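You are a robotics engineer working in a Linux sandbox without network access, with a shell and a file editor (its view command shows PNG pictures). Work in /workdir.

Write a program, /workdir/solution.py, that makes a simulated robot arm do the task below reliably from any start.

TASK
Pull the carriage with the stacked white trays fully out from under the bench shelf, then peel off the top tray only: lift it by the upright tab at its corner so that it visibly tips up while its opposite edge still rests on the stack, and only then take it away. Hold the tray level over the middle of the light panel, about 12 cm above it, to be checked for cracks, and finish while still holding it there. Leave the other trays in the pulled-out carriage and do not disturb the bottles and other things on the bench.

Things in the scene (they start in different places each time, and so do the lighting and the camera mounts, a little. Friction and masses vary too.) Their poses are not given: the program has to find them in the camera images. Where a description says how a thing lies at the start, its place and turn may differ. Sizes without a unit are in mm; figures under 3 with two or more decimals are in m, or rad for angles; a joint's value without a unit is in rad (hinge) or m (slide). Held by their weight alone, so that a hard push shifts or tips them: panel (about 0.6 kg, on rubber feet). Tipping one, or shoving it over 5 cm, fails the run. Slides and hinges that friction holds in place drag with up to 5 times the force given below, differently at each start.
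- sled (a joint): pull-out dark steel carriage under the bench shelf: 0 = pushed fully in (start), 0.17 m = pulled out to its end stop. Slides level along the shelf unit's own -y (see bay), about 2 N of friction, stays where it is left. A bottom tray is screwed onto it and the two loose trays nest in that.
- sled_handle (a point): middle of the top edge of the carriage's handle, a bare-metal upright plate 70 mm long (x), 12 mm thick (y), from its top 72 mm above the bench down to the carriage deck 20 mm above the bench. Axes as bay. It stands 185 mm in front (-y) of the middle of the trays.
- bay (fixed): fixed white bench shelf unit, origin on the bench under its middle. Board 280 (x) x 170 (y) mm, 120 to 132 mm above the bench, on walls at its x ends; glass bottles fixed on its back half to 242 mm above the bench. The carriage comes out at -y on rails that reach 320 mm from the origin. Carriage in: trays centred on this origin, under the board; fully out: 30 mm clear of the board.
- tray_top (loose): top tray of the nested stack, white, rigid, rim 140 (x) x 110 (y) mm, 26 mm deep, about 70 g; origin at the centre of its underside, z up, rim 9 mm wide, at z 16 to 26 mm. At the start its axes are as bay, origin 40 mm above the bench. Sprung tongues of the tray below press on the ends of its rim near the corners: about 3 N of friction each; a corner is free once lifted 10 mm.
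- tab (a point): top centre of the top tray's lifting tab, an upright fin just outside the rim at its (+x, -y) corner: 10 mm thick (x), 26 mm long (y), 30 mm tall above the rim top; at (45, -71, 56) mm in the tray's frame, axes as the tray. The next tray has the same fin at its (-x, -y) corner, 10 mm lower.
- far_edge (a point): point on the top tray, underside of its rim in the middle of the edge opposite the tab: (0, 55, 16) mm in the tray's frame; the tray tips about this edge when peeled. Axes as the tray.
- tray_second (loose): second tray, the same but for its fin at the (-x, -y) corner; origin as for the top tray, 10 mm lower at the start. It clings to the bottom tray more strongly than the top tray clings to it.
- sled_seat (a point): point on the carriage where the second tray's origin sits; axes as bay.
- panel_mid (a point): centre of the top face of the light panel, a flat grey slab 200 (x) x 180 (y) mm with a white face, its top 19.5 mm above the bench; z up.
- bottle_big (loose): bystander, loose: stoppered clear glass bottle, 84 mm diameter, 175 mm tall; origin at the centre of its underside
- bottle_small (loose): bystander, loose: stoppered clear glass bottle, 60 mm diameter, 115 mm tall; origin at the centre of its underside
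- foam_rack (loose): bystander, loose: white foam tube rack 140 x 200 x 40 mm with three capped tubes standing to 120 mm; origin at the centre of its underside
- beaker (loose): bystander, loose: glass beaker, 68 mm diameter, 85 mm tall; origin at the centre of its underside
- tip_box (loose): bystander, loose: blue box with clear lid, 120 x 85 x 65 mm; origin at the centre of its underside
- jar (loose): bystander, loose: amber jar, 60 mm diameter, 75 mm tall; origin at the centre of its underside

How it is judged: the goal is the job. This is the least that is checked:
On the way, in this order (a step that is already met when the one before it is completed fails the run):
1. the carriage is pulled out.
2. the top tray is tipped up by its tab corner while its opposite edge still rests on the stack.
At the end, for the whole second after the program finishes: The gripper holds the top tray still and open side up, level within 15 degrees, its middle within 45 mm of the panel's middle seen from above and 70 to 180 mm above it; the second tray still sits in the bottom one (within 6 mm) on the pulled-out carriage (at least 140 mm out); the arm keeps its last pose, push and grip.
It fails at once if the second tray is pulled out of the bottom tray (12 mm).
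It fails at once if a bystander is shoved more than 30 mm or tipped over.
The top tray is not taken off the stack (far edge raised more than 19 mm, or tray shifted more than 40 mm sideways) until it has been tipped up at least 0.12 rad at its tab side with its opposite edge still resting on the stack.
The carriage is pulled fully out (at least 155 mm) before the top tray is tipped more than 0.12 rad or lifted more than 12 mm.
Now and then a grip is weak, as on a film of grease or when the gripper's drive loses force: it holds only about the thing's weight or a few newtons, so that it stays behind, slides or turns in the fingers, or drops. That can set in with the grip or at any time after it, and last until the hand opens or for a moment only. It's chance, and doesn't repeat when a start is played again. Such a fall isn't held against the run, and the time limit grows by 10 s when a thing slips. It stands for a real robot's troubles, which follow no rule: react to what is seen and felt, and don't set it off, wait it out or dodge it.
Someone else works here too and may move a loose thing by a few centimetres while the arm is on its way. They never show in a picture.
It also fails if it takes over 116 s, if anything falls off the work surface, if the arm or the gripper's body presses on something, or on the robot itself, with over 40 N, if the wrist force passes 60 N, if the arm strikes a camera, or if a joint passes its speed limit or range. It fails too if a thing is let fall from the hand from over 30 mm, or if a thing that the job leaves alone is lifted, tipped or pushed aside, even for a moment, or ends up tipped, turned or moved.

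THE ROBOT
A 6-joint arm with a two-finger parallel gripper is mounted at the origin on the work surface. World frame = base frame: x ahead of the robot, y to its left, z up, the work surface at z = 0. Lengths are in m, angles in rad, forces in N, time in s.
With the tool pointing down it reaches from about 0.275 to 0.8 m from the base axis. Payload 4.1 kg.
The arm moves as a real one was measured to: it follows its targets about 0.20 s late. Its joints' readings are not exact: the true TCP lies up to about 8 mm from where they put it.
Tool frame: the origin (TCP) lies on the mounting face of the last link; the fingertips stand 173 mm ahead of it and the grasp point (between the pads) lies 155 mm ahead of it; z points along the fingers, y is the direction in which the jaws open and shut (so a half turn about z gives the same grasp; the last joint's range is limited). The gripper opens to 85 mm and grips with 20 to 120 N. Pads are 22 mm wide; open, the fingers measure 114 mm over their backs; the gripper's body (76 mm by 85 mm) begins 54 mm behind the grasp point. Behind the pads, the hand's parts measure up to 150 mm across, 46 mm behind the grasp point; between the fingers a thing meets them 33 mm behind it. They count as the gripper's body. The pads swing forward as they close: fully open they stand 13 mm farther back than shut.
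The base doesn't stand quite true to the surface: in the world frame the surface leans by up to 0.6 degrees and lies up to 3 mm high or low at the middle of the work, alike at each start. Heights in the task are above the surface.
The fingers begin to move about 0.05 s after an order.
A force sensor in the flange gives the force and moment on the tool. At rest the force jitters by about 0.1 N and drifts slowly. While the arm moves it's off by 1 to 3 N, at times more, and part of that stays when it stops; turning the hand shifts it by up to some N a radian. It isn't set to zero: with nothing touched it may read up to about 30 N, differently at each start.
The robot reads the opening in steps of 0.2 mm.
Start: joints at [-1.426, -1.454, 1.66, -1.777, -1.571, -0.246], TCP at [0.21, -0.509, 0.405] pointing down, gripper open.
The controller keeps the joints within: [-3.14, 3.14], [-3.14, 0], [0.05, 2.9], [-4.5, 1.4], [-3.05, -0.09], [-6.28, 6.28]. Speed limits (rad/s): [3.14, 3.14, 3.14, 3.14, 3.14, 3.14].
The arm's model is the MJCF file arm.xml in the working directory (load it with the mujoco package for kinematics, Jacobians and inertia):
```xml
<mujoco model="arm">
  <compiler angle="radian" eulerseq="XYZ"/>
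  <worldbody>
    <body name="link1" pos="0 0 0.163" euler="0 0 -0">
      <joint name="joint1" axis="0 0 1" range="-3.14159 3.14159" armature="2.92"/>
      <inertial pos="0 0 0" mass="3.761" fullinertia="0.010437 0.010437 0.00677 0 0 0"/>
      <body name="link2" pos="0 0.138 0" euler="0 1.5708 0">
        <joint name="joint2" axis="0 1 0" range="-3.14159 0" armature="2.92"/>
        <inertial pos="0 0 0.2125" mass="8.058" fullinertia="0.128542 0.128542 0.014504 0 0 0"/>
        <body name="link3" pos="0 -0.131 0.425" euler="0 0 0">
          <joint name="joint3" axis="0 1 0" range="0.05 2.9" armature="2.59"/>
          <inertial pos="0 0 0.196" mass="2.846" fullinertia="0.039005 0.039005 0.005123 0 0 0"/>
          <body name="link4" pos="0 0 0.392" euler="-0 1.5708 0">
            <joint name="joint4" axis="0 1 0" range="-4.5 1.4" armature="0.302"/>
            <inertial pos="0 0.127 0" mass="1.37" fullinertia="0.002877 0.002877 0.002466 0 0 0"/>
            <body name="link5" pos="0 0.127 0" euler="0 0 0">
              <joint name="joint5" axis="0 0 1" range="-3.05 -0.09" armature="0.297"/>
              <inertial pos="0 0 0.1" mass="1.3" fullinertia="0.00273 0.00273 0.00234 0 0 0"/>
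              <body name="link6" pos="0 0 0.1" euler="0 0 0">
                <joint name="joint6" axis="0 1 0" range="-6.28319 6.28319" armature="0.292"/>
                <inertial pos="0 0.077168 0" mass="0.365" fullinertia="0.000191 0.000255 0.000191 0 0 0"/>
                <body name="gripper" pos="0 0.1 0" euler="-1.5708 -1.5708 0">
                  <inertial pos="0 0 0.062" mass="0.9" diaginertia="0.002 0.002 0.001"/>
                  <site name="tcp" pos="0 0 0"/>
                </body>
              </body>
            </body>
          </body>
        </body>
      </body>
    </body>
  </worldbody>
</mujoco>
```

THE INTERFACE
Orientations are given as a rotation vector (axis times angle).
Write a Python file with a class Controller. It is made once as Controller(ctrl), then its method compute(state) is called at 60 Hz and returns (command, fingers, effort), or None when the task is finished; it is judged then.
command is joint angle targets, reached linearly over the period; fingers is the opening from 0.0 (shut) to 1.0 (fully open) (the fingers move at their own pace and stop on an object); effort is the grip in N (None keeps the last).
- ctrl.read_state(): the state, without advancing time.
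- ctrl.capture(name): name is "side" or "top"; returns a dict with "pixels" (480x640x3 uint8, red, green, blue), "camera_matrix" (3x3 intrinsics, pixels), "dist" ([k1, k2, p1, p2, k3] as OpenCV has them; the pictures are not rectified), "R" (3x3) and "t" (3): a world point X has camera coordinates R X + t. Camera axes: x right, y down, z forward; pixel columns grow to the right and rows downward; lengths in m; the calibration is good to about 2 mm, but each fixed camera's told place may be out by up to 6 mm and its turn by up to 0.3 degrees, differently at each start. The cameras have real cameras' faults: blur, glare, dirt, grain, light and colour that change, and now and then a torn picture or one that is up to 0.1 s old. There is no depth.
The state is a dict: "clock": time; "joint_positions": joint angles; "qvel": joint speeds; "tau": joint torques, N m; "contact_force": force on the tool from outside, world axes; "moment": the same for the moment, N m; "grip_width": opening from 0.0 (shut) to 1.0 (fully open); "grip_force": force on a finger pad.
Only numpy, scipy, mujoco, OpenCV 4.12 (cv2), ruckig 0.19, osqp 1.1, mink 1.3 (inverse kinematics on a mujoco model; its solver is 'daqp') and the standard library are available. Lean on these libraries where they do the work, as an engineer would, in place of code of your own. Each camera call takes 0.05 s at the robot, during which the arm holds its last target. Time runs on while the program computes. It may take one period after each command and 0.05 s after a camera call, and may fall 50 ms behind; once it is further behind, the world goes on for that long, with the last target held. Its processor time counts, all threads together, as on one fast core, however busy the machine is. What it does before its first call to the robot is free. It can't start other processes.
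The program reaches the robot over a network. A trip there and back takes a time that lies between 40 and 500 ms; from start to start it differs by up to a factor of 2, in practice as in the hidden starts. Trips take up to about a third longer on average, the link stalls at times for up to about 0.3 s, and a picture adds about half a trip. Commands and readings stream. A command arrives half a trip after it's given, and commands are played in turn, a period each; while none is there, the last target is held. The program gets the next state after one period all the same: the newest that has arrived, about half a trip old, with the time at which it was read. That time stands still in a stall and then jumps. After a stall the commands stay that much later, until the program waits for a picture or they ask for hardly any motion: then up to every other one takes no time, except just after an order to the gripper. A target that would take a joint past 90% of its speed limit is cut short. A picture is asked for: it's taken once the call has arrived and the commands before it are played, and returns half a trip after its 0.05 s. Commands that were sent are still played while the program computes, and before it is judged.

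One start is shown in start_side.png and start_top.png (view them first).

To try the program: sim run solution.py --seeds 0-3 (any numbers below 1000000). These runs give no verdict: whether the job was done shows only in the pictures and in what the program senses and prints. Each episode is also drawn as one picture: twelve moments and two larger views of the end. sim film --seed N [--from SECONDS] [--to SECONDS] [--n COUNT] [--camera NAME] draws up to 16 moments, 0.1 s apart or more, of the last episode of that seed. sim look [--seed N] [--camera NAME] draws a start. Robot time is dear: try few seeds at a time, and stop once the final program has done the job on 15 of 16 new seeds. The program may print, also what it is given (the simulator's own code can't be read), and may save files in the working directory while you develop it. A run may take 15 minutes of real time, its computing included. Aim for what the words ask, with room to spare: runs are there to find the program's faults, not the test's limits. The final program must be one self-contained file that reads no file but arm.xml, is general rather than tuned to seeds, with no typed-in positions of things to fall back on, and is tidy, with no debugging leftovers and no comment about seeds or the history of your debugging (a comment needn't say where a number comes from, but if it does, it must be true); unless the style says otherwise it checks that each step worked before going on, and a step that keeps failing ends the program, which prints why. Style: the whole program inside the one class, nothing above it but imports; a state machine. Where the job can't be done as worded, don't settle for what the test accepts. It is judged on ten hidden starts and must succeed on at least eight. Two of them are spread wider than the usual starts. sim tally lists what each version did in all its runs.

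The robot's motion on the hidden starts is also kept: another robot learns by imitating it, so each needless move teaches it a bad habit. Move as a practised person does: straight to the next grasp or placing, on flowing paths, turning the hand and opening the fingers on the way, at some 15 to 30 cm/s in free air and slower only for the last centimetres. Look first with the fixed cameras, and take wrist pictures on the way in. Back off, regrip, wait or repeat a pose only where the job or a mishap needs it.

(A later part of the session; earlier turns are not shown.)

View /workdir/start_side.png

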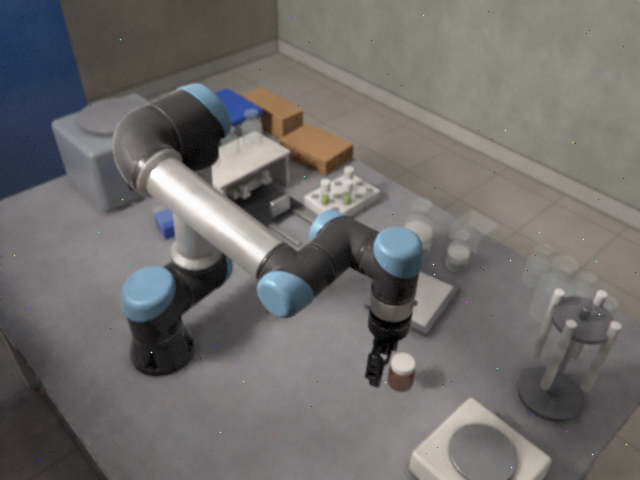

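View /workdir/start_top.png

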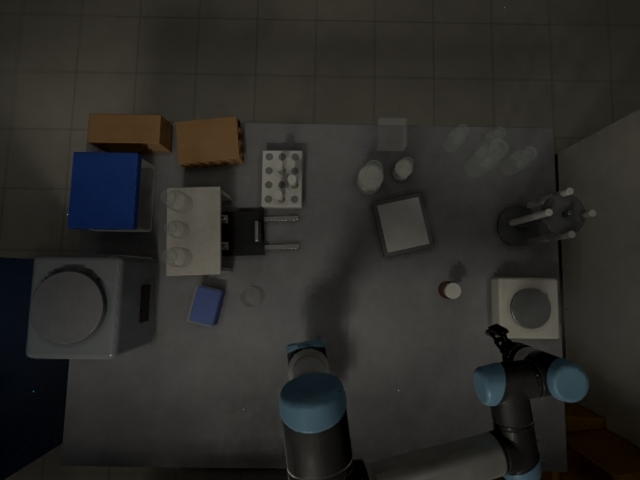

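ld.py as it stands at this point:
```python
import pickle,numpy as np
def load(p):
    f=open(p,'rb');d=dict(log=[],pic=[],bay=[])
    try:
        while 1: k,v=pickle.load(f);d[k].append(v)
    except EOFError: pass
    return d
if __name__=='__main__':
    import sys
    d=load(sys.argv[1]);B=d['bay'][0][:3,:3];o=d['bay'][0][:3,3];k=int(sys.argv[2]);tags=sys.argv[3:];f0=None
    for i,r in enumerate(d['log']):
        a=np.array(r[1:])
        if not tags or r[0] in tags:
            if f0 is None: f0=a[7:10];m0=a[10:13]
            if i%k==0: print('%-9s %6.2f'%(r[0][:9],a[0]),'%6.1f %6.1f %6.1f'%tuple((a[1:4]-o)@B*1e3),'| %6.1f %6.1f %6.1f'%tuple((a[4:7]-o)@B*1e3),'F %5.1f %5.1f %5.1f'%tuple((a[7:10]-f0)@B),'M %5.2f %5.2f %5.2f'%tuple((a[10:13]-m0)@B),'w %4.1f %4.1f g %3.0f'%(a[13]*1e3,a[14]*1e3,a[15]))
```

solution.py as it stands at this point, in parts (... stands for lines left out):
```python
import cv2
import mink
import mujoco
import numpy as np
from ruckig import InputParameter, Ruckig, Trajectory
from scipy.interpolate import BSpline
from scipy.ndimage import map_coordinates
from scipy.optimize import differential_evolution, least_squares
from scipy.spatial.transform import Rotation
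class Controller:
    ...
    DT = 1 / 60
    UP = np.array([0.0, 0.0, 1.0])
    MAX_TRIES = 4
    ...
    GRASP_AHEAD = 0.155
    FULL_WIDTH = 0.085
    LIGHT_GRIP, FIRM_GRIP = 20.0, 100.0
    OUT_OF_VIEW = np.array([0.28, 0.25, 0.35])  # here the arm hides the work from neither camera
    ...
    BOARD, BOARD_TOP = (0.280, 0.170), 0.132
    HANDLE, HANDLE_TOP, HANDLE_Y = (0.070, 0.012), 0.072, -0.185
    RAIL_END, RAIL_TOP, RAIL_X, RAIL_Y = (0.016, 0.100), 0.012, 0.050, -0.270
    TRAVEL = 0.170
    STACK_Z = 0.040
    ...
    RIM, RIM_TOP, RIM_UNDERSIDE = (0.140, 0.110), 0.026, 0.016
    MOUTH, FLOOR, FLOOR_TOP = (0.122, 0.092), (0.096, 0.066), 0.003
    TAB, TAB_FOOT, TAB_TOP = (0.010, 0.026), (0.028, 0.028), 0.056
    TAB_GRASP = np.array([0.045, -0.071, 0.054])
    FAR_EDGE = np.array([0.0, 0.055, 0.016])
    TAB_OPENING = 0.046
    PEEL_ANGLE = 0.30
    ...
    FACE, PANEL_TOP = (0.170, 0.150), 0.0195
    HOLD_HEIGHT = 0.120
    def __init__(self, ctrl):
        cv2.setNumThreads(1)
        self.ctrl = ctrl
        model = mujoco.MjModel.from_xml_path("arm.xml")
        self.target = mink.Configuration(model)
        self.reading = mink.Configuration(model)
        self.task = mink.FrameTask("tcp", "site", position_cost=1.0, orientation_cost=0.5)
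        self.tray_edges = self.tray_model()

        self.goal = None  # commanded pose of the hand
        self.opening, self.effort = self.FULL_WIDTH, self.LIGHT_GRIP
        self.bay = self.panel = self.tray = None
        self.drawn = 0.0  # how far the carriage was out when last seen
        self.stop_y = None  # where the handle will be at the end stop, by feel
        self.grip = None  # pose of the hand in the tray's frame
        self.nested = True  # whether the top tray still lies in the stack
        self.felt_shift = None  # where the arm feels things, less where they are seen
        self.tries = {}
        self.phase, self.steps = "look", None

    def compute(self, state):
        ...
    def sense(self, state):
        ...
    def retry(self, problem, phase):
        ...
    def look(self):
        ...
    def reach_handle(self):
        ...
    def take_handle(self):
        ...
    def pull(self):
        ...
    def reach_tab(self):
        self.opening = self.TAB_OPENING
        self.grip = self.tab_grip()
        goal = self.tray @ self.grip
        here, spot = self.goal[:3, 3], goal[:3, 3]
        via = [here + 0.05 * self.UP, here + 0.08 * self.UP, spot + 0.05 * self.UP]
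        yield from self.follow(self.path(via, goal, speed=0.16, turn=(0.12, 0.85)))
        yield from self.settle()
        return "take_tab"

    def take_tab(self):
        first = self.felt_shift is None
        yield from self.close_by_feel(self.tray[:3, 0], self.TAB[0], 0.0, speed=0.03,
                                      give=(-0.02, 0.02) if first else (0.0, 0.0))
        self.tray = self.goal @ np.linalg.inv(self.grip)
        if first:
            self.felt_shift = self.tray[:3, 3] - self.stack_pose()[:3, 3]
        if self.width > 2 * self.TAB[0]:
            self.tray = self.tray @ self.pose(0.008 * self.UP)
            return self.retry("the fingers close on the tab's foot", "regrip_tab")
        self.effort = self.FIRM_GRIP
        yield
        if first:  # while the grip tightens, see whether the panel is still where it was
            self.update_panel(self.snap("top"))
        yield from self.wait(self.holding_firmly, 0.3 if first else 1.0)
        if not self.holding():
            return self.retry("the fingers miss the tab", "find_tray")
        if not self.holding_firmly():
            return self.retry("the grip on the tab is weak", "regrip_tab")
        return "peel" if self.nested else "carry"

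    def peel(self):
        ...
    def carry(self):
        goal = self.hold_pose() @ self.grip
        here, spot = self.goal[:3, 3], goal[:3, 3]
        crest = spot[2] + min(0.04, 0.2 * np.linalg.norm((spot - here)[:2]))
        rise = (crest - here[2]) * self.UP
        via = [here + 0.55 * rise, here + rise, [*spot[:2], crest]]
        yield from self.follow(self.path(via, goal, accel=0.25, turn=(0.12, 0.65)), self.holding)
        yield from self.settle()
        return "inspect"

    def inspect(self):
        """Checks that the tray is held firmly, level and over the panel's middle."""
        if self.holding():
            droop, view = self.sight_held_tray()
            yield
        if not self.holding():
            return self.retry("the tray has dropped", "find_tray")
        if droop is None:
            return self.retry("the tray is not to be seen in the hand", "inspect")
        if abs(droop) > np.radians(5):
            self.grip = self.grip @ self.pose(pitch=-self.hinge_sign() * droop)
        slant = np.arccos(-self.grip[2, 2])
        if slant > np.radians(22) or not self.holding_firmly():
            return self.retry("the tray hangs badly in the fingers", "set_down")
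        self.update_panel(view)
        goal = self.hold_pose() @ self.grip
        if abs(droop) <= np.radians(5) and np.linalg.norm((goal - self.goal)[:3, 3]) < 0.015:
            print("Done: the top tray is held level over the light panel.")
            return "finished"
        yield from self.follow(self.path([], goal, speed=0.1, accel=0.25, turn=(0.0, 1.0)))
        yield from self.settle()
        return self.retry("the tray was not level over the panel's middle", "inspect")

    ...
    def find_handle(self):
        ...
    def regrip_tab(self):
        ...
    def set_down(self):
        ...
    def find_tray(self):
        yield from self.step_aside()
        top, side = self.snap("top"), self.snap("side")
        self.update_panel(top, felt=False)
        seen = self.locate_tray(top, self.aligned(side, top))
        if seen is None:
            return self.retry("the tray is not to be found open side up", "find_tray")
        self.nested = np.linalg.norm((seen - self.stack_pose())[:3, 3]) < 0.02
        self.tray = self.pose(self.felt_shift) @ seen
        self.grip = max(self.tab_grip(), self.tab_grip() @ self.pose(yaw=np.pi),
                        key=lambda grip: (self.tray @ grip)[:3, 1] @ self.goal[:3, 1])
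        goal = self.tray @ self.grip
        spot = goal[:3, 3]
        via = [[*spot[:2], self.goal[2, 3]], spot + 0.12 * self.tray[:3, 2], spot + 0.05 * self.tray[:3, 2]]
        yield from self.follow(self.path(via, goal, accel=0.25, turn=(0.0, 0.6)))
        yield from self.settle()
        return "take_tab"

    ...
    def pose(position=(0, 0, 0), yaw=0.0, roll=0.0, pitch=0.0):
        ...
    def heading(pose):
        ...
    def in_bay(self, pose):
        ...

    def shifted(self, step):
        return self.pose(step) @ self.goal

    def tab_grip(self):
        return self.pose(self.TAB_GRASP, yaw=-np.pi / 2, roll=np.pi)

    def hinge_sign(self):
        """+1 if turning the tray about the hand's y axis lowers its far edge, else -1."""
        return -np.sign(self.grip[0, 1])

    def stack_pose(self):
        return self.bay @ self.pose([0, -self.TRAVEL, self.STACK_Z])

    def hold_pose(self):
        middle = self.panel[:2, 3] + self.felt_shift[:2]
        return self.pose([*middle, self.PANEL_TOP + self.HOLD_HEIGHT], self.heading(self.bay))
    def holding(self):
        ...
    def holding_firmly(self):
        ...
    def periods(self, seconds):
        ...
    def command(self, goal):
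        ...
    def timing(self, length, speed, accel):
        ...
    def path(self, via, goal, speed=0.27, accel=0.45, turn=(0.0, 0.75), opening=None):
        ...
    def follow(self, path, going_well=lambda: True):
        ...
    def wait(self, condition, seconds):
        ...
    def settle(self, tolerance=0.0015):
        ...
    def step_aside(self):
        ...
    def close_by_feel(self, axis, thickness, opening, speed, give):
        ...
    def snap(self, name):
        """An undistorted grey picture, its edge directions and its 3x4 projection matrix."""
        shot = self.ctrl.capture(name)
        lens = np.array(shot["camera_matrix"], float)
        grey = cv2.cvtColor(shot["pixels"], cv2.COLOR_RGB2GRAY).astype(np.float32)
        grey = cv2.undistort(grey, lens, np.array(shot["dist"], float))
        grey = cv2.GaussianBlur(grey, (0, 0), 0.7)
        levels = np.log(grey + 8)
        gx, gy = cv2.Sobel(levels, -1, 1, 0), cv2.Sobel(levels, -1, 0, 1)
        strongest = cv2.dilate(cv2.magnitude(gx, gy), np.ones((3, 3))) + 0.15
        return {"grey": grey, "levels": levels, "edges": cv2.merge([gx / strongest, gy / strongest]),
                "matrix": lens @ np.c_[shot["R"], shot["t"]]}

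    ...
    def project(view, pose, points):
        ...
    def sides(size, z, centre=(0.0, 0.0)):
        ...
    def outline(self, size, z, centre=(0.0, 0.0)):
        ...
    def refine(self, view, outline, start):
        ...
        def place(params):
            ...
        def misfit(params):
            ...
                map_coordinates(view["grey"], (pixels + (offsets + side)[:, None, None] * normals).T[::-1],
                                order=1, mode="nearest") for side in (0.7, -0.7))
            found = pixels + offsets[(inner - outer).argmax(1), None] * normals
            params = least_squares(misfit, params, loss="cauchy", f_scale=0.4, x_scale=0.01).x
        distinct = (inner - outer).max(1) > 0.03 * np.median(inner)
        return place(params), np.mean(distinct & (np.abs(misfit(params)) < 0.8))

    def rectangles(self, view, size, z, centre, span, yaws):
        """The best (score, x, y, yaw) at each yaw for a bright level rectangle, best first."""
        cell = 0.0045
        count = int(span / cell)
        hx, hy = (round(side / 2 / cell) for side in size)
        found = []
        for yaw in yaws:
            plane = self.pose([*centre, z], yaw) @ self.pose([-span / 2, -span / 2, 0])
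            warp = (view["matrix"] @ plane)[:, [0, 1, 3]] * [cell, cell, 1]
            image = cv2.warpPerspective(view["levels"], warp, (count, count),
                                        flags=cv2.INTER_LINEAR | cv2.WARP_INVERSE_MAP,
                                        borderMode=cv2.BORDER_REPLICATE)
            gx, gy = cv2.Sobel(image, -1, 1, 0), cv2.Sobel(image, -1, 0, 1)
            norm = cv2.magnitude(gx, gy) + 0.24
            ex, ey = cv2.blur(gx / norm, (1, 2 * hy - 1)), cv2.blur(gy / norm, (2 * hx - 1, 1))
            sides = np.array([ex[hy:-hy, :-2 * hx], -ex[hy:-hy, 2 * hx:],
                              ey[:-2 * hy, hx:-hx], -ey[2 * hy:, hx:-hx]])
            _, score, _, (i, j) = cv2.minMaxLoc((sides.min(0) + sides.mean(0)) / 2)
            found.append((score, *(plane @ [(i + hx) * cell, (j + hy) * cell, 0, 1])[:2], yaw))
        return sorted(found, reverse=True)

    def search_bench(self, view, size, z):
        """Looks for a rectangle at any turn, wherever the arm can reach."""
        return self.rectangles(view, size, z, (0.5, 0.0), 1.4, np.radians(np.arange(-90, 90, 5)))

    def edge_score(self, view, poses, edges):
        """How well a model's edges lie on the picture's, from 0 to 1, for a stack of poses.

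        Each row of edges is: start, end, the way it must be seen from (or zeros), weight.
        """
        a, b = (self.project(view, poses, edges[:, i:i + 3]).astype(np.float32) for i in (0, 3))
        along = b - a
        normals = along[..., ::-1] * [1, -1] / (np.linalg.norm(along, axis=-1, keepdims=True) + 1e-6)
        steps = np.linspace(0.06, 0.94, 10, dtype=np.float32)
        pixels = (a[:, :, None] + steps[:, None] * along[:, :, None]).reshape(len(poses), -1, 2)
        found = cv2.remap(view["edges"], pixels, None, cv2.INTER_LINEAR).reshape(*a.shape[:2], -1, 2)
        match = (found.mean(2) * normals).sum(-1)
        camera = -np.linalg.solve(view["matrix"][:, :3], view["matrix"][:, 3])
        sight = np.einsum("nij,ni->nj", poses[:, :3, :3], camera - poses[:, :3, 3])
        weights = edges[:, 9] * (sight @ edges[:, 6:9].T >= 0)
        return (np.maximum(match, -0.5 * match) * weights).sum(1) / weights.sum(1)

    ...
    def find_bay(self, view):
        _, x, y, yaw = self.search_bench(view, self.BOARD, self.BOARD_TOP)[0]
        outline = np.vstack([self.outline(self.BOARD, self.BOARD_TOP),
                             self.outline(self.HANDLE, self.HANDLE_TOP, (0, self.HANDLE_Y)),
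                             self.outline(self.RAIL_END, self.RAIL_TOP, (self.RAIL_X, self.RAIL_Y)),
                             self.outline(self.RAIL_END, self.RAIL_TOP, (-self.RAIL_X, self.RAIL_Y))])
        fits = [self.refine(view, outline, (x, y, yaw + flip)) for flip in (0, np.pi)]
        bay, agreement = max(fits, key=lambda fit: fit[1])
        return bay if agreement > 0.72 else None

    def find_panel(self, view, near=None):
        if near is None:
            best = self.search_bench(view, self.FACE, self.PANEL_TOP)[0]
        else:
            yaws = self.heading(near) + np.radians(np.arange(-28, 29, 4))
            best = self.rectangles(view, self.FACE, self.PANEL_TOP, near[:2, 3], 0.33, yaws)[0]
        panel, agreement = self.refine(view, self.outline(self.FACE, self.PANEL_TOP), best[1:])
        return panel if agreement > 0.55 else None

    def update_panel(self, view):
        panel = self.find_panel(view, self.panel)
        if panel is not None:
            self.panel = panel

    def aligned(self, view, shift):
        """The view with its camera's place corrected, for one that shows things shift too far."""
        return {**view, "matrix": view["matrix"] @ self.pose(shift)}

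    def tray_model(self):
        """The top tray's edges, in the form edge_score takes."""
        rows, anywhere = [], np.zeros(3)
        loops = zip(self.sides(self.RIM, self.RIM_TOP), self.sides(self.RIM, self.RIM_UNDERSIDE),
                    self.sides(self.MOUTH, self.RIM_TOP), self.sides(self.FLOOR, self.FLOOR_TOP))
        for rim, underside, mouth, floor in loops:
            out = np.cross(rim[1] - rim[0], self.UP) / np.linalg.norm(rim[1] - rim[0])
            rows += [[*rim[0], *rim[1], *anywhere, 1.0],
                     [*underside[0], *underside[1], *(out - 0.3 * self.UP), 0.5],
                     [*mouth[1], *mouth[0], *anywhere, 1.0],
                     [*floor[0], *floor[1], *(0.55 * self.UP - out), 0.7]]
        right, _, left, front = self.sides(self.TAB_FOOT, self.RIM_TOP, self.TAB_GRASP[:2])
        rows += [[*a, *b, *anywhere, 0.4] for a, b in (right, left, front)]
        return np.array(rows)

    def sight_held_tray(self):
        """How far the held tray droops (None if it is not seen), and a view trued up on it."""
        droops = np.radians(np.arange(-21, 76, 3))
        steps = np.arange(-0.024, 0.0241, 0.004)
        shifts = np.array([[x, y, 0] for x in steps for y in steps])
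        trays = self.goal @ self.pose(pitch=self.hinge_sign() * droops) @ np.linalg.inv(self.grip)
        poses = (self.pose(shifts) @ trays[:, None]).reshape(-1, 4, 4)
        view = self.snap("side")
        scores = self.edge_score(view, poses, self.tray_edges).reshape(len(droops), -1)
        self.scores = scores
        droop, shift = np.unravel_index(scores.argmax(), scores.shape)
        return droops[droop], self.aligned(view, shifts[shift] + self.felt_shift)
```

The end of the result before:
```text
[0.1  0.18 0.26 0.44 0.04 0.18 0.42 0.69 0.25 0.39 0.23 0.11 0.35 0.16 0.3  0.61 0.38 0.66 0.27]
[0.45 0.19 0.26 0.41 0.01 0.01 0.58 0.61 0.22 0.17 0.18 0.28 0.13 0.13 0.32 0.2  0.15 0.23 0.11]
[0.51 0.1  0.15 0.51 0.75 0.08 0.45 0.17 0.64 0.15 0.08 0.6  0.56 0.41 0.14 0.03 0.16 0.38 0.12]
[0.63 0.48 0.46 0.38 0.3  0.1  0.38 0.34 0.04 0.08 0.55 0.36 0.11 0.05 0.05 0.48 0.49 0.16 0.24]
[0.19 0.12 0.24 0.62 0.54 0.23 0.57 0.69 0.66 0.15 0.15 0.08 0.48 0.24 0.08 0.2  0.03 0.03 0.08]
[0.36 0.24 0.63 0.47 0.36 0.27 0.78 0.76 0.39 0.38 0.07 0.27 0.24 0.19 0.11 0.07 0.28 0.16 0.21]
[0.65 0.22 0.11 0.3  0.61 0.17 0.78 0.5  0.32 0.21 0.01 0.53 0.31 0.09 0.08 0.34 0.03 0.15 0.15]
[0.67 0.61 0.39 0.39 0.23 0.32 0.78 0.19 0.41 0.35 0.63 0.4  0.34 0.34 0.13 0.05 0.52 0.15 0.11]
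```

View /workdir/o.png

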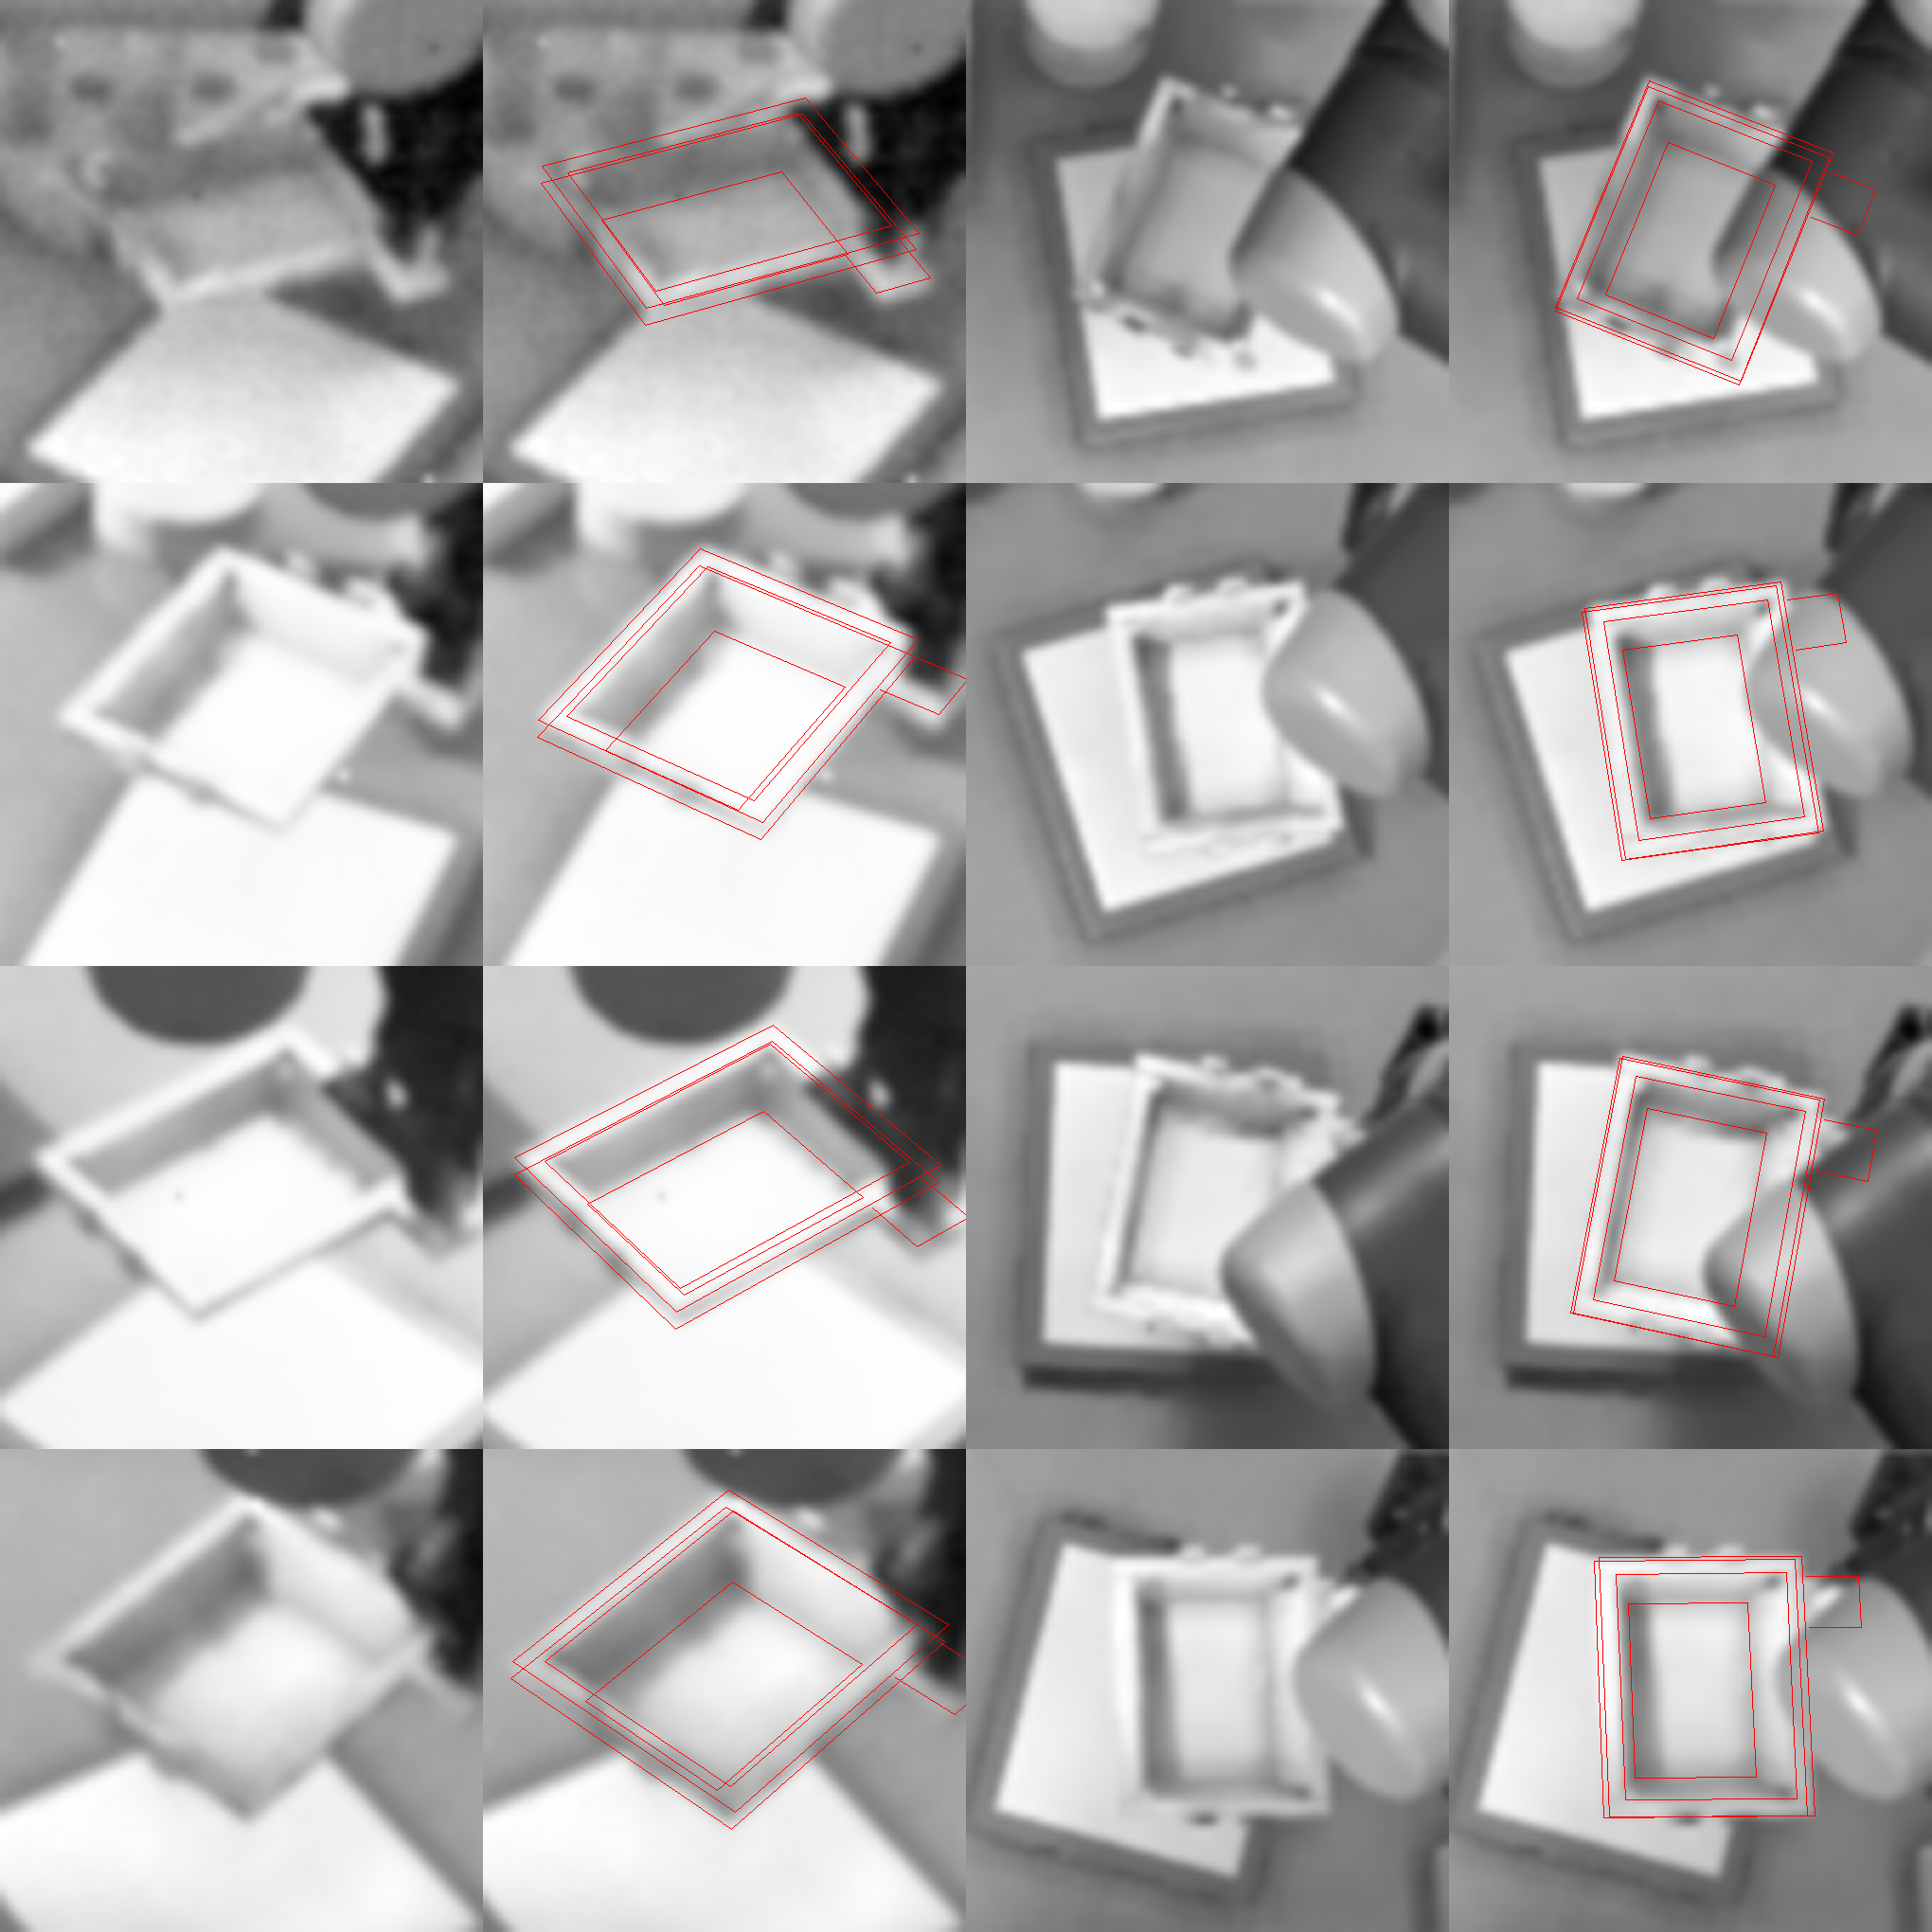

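```bash
cd /workdir; python - <<'E'
s=open('solution.py').read()
def rep(a,b):
    global s
    assert s.count(a)==1,a
    s=s.replace(a,b)
rep("""turn=(0.12, 0.85)))
""","""turn=(0.12, 0.85)))
        self.side_panel = self.find_panel(self.snap("side"), self.panel)
""")
rep("""        if first:  # while the grip tightens, see whether the panel is still where it was
            self.update_panel(self.snap("top"))
""","""        if first:
            self.compare_cameras()
""")
rep("""        self.bay = self.panel = self.tray = None
""","""        self.bay = self.panel = self.side_panel = self.tray = None
        self.side_shift = np.zeros(3)  # where the side camera sees things, less the top camera
""")
rep("""        return {"grey": grey, "levels": levels, "edges": cv2.merge([gx / strongest, gy / strongest]),
                "matrix": lens @ np.c_[shot["R"], shot["t"]]}""","""        matrix = lens @ np.c_[shot["R"], shot["t"]]
        if name == "side":
            matrix = matrix @ self.pose(self.side_shift)
        return {"grey": grey, "levels": levels, "matrix": matrix,
                "edges": cv2.merge([gx / strongest, gy / strongest])}""")
i=s.index("    def aligned(");j=s.index("    def tray_model")
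s=s[:i]+'''    def compare_cameras(self):
        """Looks at the panel again from above, and trues the side camera to the top one by it."""
        earlier = self.panel
        self.update_panel(self.snap("top"))
        if self.side_panel is not None:
            # The panel may have been moved before or after the side picture.
            shifts = [(self.side_panel - panel)[:3, 3] for panel in (earlier, self.panel)]
            self.side_shift = min(shifts, key=np.linalg.norm)

'''+s[j:]
i=s.index("    def sight_held_tray")
s=s[:i]+'''    def held_droop(self, view):
        """The angle by which the held tray has turned in the fingers, far edge down."""
        droops = np.radians(np.arange(-21, 76, 3))
        steps = np.arange(-0.012, 0.0121, 0.003)
        shifts = np.array([[x, y, 0] for x in steps for y in steps]) - self.felt_shift
        trays = self.goal @ np.linalg.inv(self.drooped_grip(droops))
        poses = (self.pose(shifts) @ trays[:, None]).reshape(-1, 4, 4)
        scores = self.edge_score(view, poses, self.tray_edges).reshape(len(droops), -1).max(1)
        self.scores = scores
        unturned = scores[np.abs(droops) < np.radians(4)].max()
        return droops[scores.argmax()] if scores.max() > unturned + 0.03 else 0.0

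    def fit_tray(self, top, side, x, y, yaw):
        """The tray's full pose near a guess, from both cameras, and how well it fits."""
        corners = np.array([[*a[:2], 0, 1] for a, _ in self.sides(self.FLOOR, 0)]).T
        body, foot = self.tray_edges[:-3], self.tray_edges[-3:]

        def place(params):
            return self.pose(params[:3].T, *params[3:]) @ self.pose(-self.RIM_TOP * self.UP)

        def cost(params):
            poses = place(params)
            sunk = np.maximum(0, -(poses @ corners)[:, 2].min(1) - 0.002)
            return 10 * sunk - (self.edge_score(top, poses, body) + self.edge_score(side, poses, body)) / 2

        bounds = [(x - 0.018, x + 0.018), (y - 0.018, y + 0.018), (0.022, 0.09),
                  (yaw - 0.2, yaw + 0.2), (-0.5, 0.5), (-0.5, 0.5)]
        best = differential_evolution(cost, bounds, popsize=20, maxiter=70, tol=0.003, rng=0,
                                      strategy="rand1bin", mutation=(0.3, 0.7), recombination=0.9,
                                      polish=False, vectorized=True, updating="deferred")
        flips = place(best.x) @ self.pose(yaw=np.array([0, np.pi]))
        tab = self.edge_score(top, flips, foot)
        return flips[tab.argmax()], -best.fun, tab.max()

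    def locate_tray(self, top, side):
        """The top tray's pose wherever it lies open side up; its tab tells it from the second."""
        guesses = []
        for size in (self.RIM, self.RIM, self.FLOOR, self.FLOOR):
            guesses.append(self.search_bench(top, size, 0.04, avoid=guesses)[0][1:])
        fits = [self.fit_tray(top, side, *guess) for guess in guesses]
        self.fits = fits
        tray, fit, tab = max(fits, key=lambda found: found[1] * min(found[2], 0.4))
        return tray if fit > 0.25 and tab > 0.2 else None
'''
rep("def rectangles(self, view, size, z, centre, span, yaws):","def rectangles(self, view, size, z, centre, span, yaws, avoid=()):")
rep("""            _, score, _, (i, j) = cv2.minMaxLoc((sides.min(0) + sides.mean(0)) / 2)
""","""            scores = (sides.min(0) + sides.mean(0)) / 2
            for x, y, _ in avoid:
                i, j = np.linalg.solve(plane, [x, y, z, 1])[:2] / cell
                cv2.circle(scores, (round(i) - hx, round(j) - hy), 5, -1.0, cv2.FILLED)
            _, score, _, (i, j) = cv2.minMaxLoc(scores)
""")
rep("def search_bench(self, view, size, z):","def search_bench(self, view, size, z, avoid=()):")
rep("        return self.rectangles(view, size, z, (0.5, 0.0), 1.4, np.radians(np.arange(-90, 90, 5)))","        yaws = np.radians(np.arange(-90, 90, 5))\n        return self.rectangles(view, size, z, (0.5, 0.0), 1.4, yaws, avoid)")
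i=s.index("    def hinge_sign");j=s.index("    def stack_pose")
s=s[:i]+'''    def drooped_grip(self, droop):
        """The hand's pose in the frame of a tray that has turned far edge down in the fingers."""
        pivot = self.pose(self.grip[:3, 3])
        return pivot @ self.pose(roll=droop) @ np.linalg.inv(pivot) @ self.grip

'''+s[j:]
i=s.index("        if self.holding():\n            droop, view");j=s.index("        goal = self.hold_pose() @ self.grip\n        if abs(droop)")
s=s[:i]+'''        if self.holding():
            view = self.snap("side")
            droop = self.held_droop(view)
            self.update_panel(view)
            yield
        if not self.holding():
            return self.retry("the tray has dropped", "find_tray")
        self.grip = self.drooped_grip(droop)
        if -self.grip[2, 2] < np.cos(np.radians(22)) or not self.holding_firmly():
            return self.retry("the tray hangs badly in the fingers", "set_down")
'''+s[j:]
rep("if abs(droop) <= np.radians(5) and np","if droop == 0 and np")
rep("self.update_panel(top, felt=False)","self.update_panel(top)")
rep("self.locate_tray(top, self.aligned(side, top))","self.locate_tray(top, side)")
open('solution.py','w').write(s)
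E
cat > t3.py <<'E'
import numpy as np,time,cv2,sys
from ld import load
from solution import Controller
from scipy.spatial.transform import Rotation as R
np.set_printoptions(precision=3,suppress=True,linewidth=220)
class C:
    def capture(s,n): return s.d[n]
c=C();k=Controller(c);rows=[]
def draw(v,tr):
    u=np.round(k.project(v,tr,np.zeros((1,3)))[0]);h=42;z=5
    im=cv2.getRectSubPix(v['grey'],(2*h+1,2*h+1),tuple(u));im=cv2.cvtColor(cv2.resize(im*255/im.max(),None,fx=z,fy=z,interpolation=2).clip(0,255).astype(np.uint8),8)
    for n,r in enumerate(k.tray_edges):
        if n<16 and n%4==1: continue
        a,b=((k.project(v,tr,r[:6].reshape(2,3))-u+h+.5)*z).astype(int).tolist();cv2.line(im,a,b,(0,0,255),1)
    return im
if __name__=='__main__':
  for f in sys.argv[1:]:
    d=load(f);P=[p for p in d['pic'] if p['phase']=='find_tray'][:2] or d['pic'][-2:]
    c.d={p['name']:p['shot'] for p in P};k.side_shift=np.zeros(3)
    k.panel=k.find_panel(k.snap('top'));k.side_panel=k.find_panel(k.snap('side'),k.panel);k.compare_cameras();print(f,k.side_shift)
    top,side=k.snap('top'),k.snap('side');t=time.process_time();tr=k.locate_tray(top,side);print(time.process_time()-t,tr is not None)
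    for p,a,b in k.fits: print('  ',p[:3,3],R.from_matrix(p[:3,:3]).as_euler('xyz',degrees=True).round(1),round(a,2),round(b,2))
    if tr is None: tr=k.fits[0][0]
    rows.append(np.vstack([draw(top,tr),draw(side,tr)]))
  cv2.imwrite('o.png',np.hstack(rows))
E
mkdir -p drops; cp data/r_54_33.pkl data/r_57_29.pkl data/r_46_25.pkl data/r_56_29.pkl drops; python t3.py drops/*
```

View /workdir/o.png

```text
drops/r_46_25.pkl [-0.006  0.006  0.   ]
3.0688471949999996 True
   [0.455 0.079 0.026] [ -2.3  -1.3 177.2] 0.53 0.19
   [ 0.65  -0.211  0.02 ] [0.  2.  3.6] 0.5 0.61
   [0.095 0.189 0.019] [  10.6   18.2 -154.3] 0.27 0.14
   [ 0.834 -0.083  0.028] [-20.8  14.2 -24.9] 0.26 0.05
drops/r_54_33.pkl [0.008 0.011 0.   ]
3.565554345 True
   [0.536 0.168 0.002] [ -6.3   1.  179.1] 0.43 0.29
   [ 0.736  0.033 -0.001] [-1.4  0.5 78.9] 0.32 0.2
   [0.849 0.009 0.01 ] [  20.7    0.3 -100.8] 0.28 0.24
   [0.071 0.151 0.009] [  -2.2    7.5 -153.5] 0.24 0.26
drops/r_56_29.pkl [0.009 0.004 0.   ]
3.1165543499999995 True
   [0.486 0.147 0.023] [-12.9   0.7 151.3] 0.47 0.11
   [ 0.4   -0.152  0.   ] [ -1.    0.6 -26.9] 0.49 0.64
   [0.088 0.164 0.066] [-17.7  25.9  25.3] 0.28 0.13
   [0.823 0.073 0.003] [ -7.2   0.5 105.5] 0.29 0.09
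drops/r_57_29.pkl [-0.014  0.004  0.   ]
3.051329581000001 True
   [ 0.629 -0.036 -0.001] [  0.3   1.2 -18.7] 0.49 0.74
   [0.523 0.129 0.029] [ -3.9   2.7 164.2] 0.45 0.27
   [0.146 0.186 0.062] [  14.5    2.4 -157.8] 0.21 0.16
   [0.871 0.105 0.001] [ -0.4  -3.7 105.4] 0.33 0.25
```

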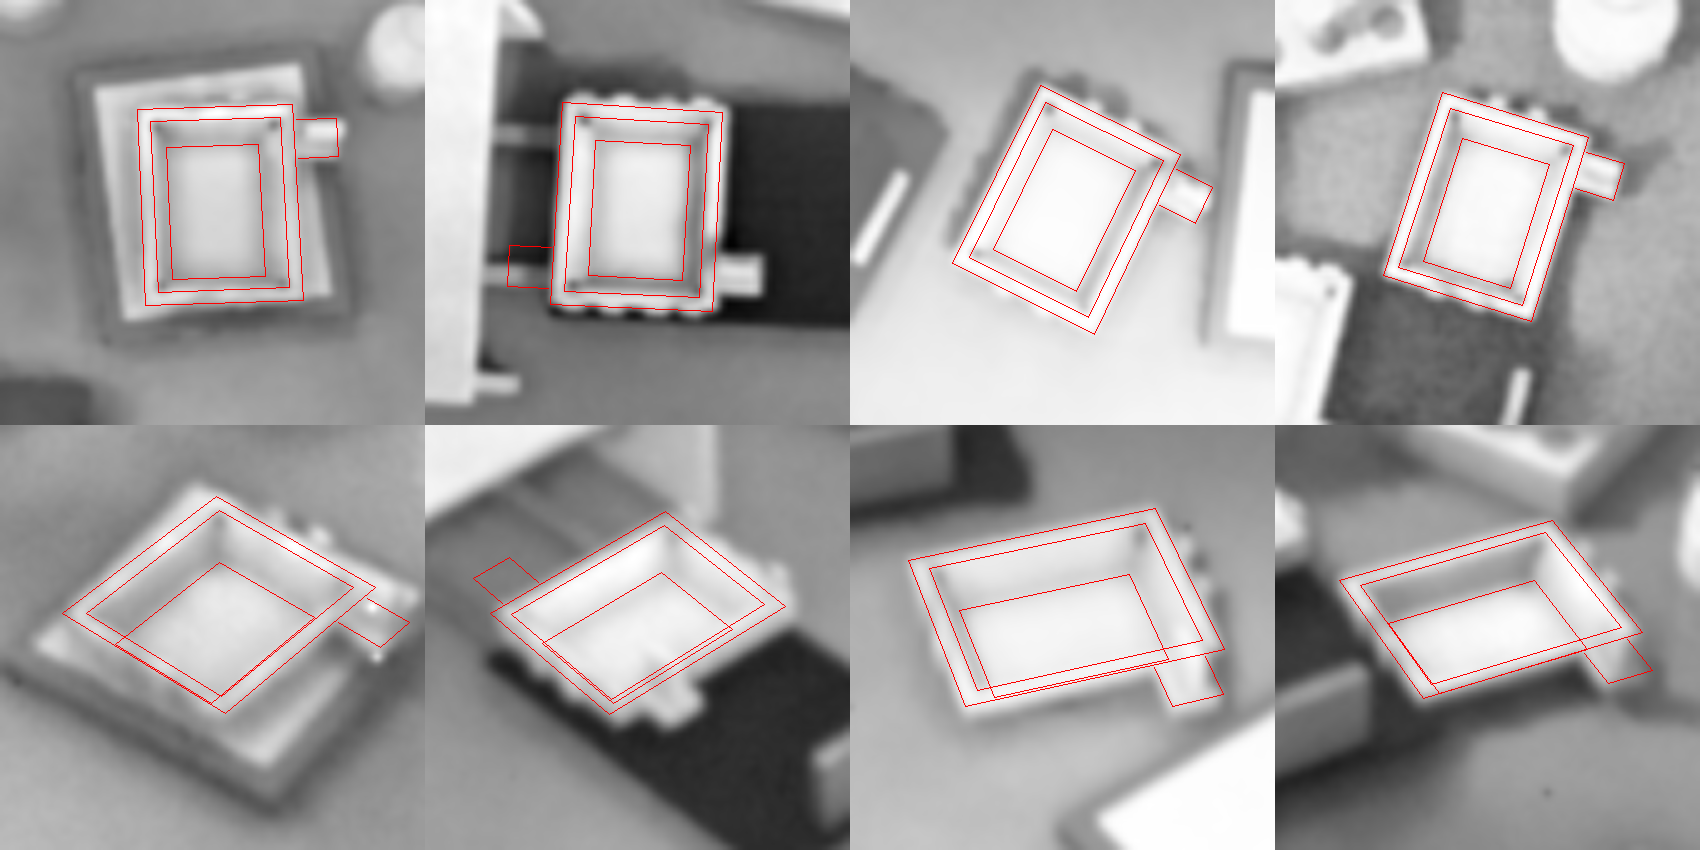

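```bash
cd /workdir; python - <<'E'
s=open('solution.py').read()
def rep(a,b):
    global s
    assert s.count(a)==1,a
    s=s.replace(a,b)
i=s.index("    def rectangles(");j=s.index("    def edge_score")
s=s[:i]+'''    def rectangles(self, view, rings, z, centre, span, yaws, avoid=()):
        """The (x, y, yaw) at which concentric level rectangles best match the picture.

        Each ring is a size and a sign: +1 if it is brighter inside, -1 if darker.
        """
        cell = 0.0045
        count = int(span / cell)
        found = []
        for yaw in yaws:
            plane = self.pose([*centre, z], yaw) @ self.pose([-span / 2, -span / 2, 0])
            warp = (view["matrix"] @ plane)[:, [0, 1, 3]] * [cell, cell, 1]
            image = cv2.warpPerspective(view["levels"], warp, (count, count),
                                        flags=cv2.INTER_LINEAR | cv2.WARP_INVERSE_MAP,
                                        borderMode=cv2.BORDER_REPLICATE)
            gx, gy = cv2.Sobel(image, -1, 1, 0), cv2.Sobel(image, -1, 0, 1)
            norm = cv2.magnitude(gx, gy) + 0.24
            sides = np.zeros((4, count, count), np.float32)
            for size, sign in rings:
                hx, hy = (round(side / 2 / cell) for side in size)
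                ex = sign * cv2.blur(gx / norm, (1, 2 * hy - 1))
                ey = sign * cv2.blur(gy / norm, (2 * hx - 1, 1))
                sides[0, :, hx:] += ex[:, :-hx]
                sides[1, :, :-hx] -= ex[:, hx:]
                sides[2, hy:] += ey[:-hy]
                sides[3, :-hy] -= ey[hy:]
            scores = sides.min(0) + sides.mean(0)
            for x, y, _ in avoid:
                i, j = np.linalg.solve(plane, [x, y, z, 1])[:2] / cell
                cv2.circle(scores, (round(i), round(j)), 5, 0.0, cv2.FILLED)
            _, score, _, (i, j) = cv2.minMaxLoc(scores)
            found.append((score, *(plane @ [i * cell, j * cell, 0, 1])[:2], yaw))
        return max(found)[1:]

    def search_bench(self, view, rings, z, avoid=()):
        """Looks for rectangles at any turn, wherever the arm can reach."""
        yaws = np.radians(np.arange(-90, 90, 5))
        return self.rectangles(view, rings, z, (0.5, 0.0), 1.4, yaws, avoid)

'''+s[j:]
rep("_, x, y, yaw = self.search_bench(view, self.BOARD, self.BOARD_TOP)[0]","x, y, yaw = self.search_bench(view, [(self.BOARD, 1)], self.BOARD_TOP)")
rep("best = self.search_bench(view, self.FACE, self.PANEL_TOP)[0]","guess = self.search_bench(view, [(self.FACE, 1)], self.PANEL_TOP)")
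rep("best = self.rectangles(view, self.FACE, self.PANEL_TOP, near[:2, 3], 0.33, yaws)[0]","guess = self.rectangles(view, [(self.FACE, 1)], self.PANEL_TOP, near[:2, 3], 0.33, yaws)")
rep("self.PANEL_TOP), best[1:])","self.PANEL_TOP), guess)")
rep("""        guesses = []
        for size in (self.RIM, self.RIM, self.FLOOR, self.FLOOR):
            guesses.append(self.search_bench(top, size, 0.04, avoid=guesses)[0][1:])
""","""        rim, mouth, floor = (self.RIM, 1), (self.MOUTH, -1), (self.FLOOR, 1)
        guesses = []
        for rings in ([rim, mouth, floor], [rim, mouth, floor], [rim, mouth], [mouth, floor]):
            guesses.append(self.search_bench(top, rings, 0.04, avoid=guesses))
""")
rep("fit > 0.25 and tab > 0.2","fit > 0.33 and tab > 0.3")
rep("min(found[2], 0.4)","min(found[2], 0.5)")
open('solution.py','w').write(s)
E
python t3.py drops/*
```

View /workdir/o.png

```text
drops/r_46_25.pkl [-0.006  0.006  0.   ]
3.051482544 True
   [0.455 0.079 0.026] [ -2.3  -1.3 177.2] 0.53 0.19
   [ 0.65  -0.211  0.02 ] [0.  2.  3.6] 0.5 0.61
   [ 0.452 -0.041  0.035] [ 6.5  4.5 87.1] 0.33 0.19
   [0.214 0.418 0.069] [  28.3  -24.2 -152.8] 0.34 0.3
drops/r_54_33.pkl [0.008 0.011 0.   ]
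3.2101611759999997 False
   [0.537 0.168 0.003] [ -6.5   1.2 179.4] 0.43 0.29
   [ 0.515 -0.405  0.004] [  0.2   7.4 -51.5] 0.41 0.29
   [0.536 0.042 0.012] [10.1  7.2 90.8] 0.3 0.22
   [0.297 0.366 0.036] [  -0.6    2.5 -104.8] 0.31 0.2
drops/r_56_29.pkl [0.009 0.004 0.   ]
3.1103003410000003 True
   [0.486 0.147 0.024] [-13.7   0.4 151.6] 0.47 0.11
   [ 0.4   -0.151  0.   ] [ -1.2   0.8 -27.2] 0.49 0.65
   [0.813 0.04  0.009] [  10.4    5.6 -165.3] 0.32 0.36
   [0.821 0.065 0.011] [ -0.6  -2.  -72.8] 0.31 0.19
drops/r_57_29.pkl [-0.014  0.004  0.   ]
3.683327885999999 True
   [0.523 0.129 0.029] [ -3.9   2.7 164.2] 0.45 0.27
   [ 0.63  -0.036 -0.001] [  0.6   0.7 -18.5] 0.49 0.74
   [0.338 0.609 0.016] [ -4.3 -16.1 -89.6] 0.28 0.13
   [0.519 0.01  0.002] [-1.9 -2.9 77. ] 0.34 0.25
```

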